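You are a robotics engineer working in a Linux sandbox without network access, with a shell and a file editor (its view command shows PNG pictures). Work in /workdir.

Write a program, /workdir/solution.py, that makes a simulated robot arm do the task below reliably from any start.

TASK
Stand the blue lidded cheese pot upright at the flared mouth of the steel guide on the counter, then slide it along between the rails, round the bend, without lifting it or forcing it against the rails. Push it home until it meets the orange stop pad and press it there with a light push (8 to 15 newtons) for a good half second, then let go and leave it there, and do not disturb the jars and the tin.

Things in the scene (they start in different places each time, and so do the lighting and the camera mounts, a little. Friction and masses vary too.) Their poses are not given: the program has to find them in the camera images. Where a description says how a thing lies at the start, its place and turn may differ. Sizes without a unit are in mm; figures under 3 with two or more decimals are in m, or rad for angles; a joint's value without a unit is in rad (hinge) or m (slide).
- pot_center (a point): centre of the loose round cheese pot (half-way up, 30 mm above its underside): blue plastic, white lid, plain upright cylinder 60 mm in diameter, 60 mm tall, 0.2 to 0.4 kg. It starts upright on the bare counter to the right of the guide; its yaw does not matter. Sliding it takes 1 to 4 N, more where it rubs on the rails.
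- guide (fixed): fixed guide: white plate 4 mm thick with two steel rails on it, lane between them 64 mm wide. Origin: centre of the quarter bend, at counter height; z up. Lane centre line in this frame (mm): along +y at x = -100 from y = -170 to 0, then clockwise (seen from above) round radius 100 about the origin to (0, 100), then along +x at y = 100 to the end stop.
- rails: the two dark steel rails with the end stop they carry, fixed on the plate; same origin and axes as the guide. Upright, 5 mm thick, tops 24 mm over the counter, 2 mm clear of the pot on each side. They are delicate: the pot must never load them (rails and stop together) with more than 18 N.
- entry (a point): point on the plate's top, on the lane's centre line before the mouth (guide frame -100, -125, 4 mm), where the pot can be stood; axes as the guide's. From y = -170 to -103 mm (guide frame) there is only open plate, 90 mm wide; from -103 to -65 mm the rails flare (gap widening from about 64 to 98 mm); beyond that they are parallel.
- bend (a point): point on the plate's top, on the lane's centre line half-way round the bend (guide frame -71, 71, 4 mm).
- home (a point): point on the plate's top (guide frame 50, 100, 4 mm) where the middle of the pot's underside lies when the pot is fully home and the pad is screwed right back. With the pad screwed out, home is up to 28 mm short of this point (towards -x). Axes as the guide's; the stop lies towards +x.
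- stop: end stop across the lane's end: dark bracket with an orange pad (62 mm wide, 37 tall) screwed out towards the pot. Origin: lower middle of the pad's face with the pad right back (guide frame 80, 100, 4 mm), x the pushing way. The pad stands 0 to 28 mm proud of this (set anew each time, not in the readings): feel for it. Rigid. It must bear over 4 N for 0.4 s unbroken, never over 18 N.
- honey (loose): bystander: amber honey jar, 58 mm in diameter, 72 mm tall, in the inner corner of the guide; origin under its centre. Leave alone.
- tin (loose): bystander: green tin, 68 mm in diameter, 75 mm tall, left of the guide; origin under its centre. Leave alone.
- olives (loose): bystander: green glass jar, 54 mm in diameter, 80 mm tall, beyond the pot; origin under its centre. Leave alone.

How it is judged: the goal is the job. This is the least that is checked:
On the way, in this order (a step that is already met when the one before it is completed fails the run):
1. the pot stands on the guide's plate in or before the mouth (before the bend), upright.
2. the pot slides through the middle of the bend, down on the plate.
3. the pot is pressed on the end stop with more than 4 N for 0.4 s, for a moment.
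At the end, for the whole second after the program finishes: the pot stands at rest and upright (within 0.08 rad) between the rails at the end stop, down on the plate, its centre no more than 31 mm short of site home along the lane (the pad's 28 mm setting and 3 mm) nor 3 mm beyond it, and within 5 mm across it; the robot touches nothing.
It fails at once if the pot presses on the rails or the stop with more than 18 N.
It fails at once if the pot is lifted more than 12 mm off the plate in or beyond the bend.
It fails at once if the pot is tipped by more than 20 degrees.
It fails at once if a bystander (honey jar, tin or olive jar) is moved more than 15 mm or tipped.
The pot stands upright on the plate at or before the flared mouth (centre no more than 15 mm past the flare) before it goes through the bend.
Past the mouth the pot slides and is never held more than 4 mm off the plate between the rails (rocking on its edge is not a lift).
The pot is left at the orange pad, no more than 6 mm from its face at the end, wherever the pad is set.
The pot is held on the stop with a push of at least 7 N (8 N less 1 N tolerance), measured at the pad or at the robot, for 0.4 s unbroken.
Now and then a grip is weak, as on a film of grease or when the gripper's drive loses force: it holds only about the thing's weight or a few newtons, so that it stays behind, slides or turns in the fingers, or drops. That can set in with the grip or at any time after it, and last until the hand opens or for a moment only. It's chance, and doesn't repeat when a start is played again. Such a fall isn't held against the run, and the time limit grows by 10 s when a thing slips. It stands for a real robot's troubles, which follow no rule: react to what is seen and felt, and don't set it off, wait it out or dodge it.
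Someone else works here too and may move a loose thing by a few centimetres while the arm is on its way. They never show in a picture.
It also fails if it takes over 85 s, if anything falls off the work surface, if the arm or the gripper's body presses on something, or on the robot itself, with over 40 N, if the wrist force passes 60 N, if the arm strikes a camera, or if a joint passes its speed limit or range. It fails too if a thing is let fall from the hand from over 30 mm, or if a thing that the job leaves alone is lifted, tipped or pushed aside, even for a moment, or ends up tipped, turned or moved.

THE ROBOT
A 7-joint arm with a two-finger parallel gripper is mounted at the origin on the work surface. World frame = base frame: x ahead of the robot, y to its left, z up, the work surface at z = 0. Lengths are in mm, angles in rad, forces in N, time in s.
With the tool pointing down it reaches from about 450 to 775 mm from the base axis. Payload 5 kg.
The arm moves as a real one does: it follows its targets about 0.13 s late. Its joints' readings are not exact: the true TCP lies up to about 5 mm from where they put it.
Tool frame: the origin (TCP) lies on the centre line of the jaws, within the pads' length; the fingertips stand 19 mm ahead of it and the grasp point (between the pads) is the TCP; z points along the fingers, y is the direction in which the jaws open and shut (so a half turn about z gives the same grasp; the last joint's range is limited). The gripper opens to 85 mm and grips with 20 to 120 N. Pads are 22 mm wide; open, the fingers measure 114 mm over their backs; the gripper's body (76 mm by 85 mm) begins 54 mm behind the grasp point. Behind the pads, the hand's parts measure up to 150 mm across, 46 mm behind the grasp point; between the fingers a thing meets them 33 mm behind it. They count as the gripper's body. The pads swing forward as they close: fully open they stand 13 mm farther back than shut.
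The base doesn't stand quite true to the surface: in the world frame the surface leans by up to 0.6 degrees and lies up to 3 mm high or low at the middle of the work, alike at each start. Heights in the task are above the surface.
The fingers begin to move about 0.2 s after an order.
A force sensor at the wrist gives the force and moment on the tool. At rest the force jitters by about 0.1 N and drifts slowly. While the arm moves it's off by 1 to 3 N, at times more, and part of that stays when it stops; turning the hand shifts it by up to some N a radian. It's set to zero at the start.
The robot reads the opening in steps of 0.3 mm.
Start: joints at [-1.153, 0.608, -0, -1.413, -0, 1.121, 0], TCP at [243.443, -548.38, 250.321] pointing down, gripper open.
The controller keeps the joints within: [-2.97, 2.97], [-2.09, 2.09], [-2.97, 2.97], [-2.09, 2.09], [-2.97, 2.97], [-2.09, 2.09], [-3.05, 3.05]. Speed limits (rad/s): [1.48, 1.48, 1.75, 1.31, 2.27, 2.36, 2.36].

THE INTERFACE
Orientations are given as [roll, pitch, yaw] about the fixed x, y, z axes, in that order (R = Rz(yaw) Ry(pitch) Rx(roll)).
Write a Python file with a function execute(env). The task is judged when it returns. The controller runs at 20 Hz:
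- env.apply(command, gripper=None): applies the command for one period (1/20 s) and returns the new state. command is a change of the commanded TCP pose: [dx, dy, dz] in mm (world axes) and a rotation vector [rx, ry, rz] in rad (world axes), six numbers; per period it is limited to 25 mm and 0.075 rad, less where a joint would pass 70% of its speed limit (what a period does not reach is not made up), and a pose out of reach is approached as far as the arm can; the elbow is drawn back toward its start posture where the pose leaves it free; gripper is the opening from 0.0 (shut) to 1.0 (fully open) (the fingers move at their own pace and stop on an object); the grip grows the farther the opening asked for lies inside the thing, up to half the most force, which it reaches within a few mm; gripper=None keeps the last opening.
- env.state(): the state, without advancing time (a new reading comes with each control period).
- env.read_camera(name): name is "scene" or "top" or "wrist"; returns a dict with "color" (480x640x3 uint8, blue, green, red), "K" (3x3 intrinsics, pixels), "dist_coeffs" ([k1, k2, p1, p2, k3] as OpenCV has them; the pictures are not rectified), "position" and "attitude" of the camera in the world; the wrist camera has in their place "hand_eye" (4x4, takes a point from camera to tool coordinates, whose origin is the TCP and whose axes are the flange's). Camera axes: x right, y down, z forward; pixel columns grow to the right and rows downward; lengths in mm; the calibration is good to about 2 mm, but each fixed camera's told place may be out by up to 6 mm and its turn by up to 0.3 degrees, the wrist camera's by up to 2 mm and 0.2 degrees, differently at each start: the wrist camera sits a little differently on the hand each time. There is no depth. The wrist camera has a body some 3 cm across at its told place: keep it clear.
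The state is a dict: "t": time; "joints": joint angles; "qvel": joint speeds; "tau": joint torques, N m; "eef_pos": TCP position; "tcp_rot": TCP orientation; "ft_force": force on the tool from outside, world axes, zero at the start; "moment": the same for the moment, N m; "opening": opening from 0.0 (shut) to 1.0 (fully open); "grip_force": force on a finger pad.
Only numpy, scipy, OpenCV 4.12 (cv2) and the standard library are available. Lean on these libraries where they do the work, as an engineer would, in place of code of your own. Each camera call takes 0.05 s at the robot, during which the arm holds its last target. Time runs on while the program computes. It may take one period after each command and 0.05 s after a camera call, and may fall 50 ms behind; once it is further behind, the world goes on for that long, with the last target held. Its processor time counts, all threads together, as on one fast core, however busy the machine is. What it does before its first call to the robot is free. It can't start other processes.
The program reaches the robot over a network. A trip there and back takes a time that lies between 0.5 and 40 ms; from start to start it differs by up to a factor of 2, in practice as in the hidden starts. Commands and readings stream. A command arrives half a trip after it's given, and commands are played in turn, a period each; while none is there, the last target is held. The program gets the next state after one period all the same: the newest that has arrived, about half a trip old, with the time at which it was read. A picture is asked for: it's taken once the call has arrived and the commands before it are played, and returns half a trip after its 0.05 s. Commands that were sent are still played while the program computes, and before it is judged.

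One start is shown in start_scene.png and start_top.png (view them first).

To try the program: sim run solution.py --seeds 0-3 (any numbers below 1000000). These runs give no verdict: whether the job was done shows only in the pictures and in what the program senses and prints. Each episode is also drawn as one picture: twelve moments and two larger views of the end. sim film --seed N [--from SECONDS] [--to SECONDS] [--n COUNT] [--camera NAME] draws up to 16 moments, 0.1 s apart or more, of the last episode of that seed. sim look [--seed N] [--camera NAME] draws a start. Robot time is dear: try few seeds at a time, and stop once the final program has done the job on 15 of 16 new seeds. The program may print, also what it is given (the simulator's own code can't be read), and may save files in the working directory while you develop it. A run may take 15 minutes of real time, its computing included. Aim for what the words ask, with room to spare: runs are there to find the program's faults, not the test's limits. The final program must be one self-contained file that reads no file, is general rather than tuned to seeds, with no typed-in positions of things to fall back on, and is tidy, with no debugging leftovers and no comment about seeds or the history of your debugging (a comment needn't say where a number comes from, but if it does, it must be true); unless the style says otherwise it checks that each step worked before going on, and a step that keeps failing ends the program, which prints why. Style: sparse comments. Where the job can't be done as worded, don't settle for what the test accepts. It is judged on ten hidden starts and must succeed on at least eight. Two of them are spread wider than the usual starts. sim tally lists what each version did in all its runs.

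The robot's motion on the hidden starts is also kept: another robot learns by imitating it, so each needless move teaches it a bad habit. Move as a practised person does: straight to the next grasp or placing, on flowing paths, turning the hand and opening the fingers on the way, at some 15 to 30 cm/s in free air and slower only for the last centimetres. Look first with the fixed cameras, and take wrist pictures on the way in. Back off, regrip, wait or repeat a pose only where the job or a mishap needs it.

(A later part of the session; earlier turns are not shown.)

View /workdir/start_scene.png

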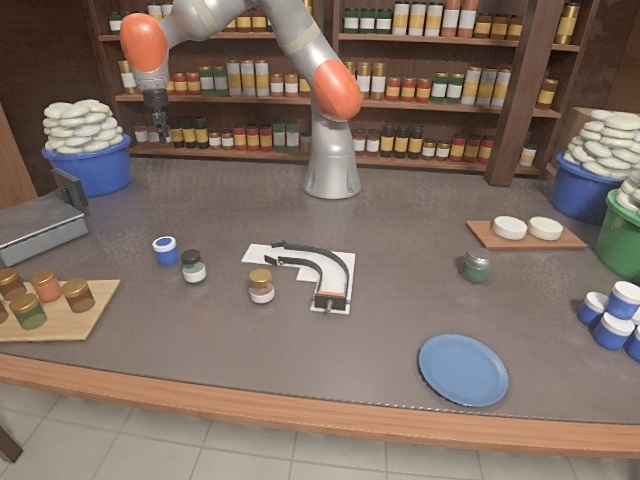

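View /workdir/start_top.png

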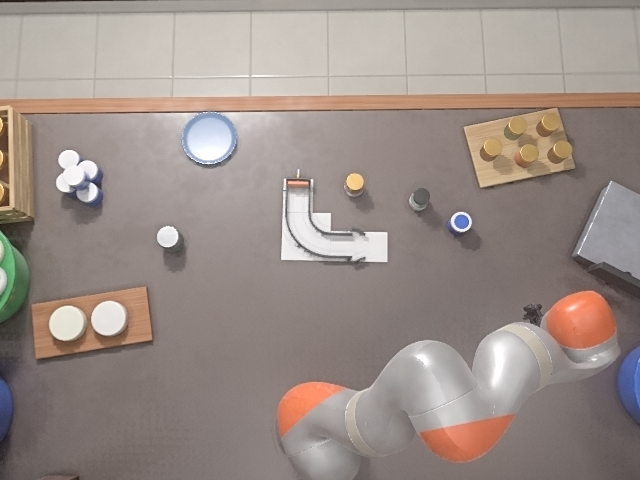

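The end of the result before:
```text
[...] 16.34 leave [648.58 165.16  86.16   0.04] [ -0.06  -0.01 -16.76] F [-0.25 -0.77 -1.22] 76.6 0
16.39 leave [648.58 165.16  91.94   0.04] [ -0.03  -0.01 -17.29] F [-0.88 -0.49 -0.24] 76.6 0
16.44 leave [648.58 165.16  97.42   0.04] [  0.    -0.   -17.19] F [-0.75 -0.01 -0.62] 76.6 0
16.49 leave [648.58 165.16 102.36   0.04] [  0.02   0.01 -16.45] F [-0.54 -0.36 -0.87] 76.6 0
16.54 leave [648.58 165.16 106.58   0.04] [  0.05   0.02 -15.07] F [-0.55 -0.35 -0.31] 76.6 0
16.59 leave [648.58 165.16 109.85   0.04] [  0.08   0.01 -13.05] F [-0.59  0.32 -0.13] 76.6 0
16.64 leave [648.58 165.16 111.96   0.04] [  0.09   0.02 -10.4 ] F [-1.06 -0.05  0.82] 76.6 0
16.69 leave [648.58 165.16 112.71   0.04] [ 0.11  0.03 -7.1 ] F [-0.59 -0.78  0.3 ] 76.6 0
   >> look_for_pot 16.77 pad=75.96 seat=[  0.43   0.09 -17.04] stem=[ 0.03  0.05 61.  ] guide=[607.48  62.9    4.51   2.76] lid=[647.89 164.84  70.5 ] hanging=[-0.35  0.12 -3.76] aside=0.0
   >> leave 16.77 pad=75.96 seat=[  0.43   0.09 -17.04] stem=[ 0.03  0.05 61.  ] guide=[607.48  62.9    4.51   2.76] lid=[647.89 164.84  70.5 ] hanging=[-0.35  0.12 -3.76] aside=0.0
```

View /workdir/pics/film_16_3.png

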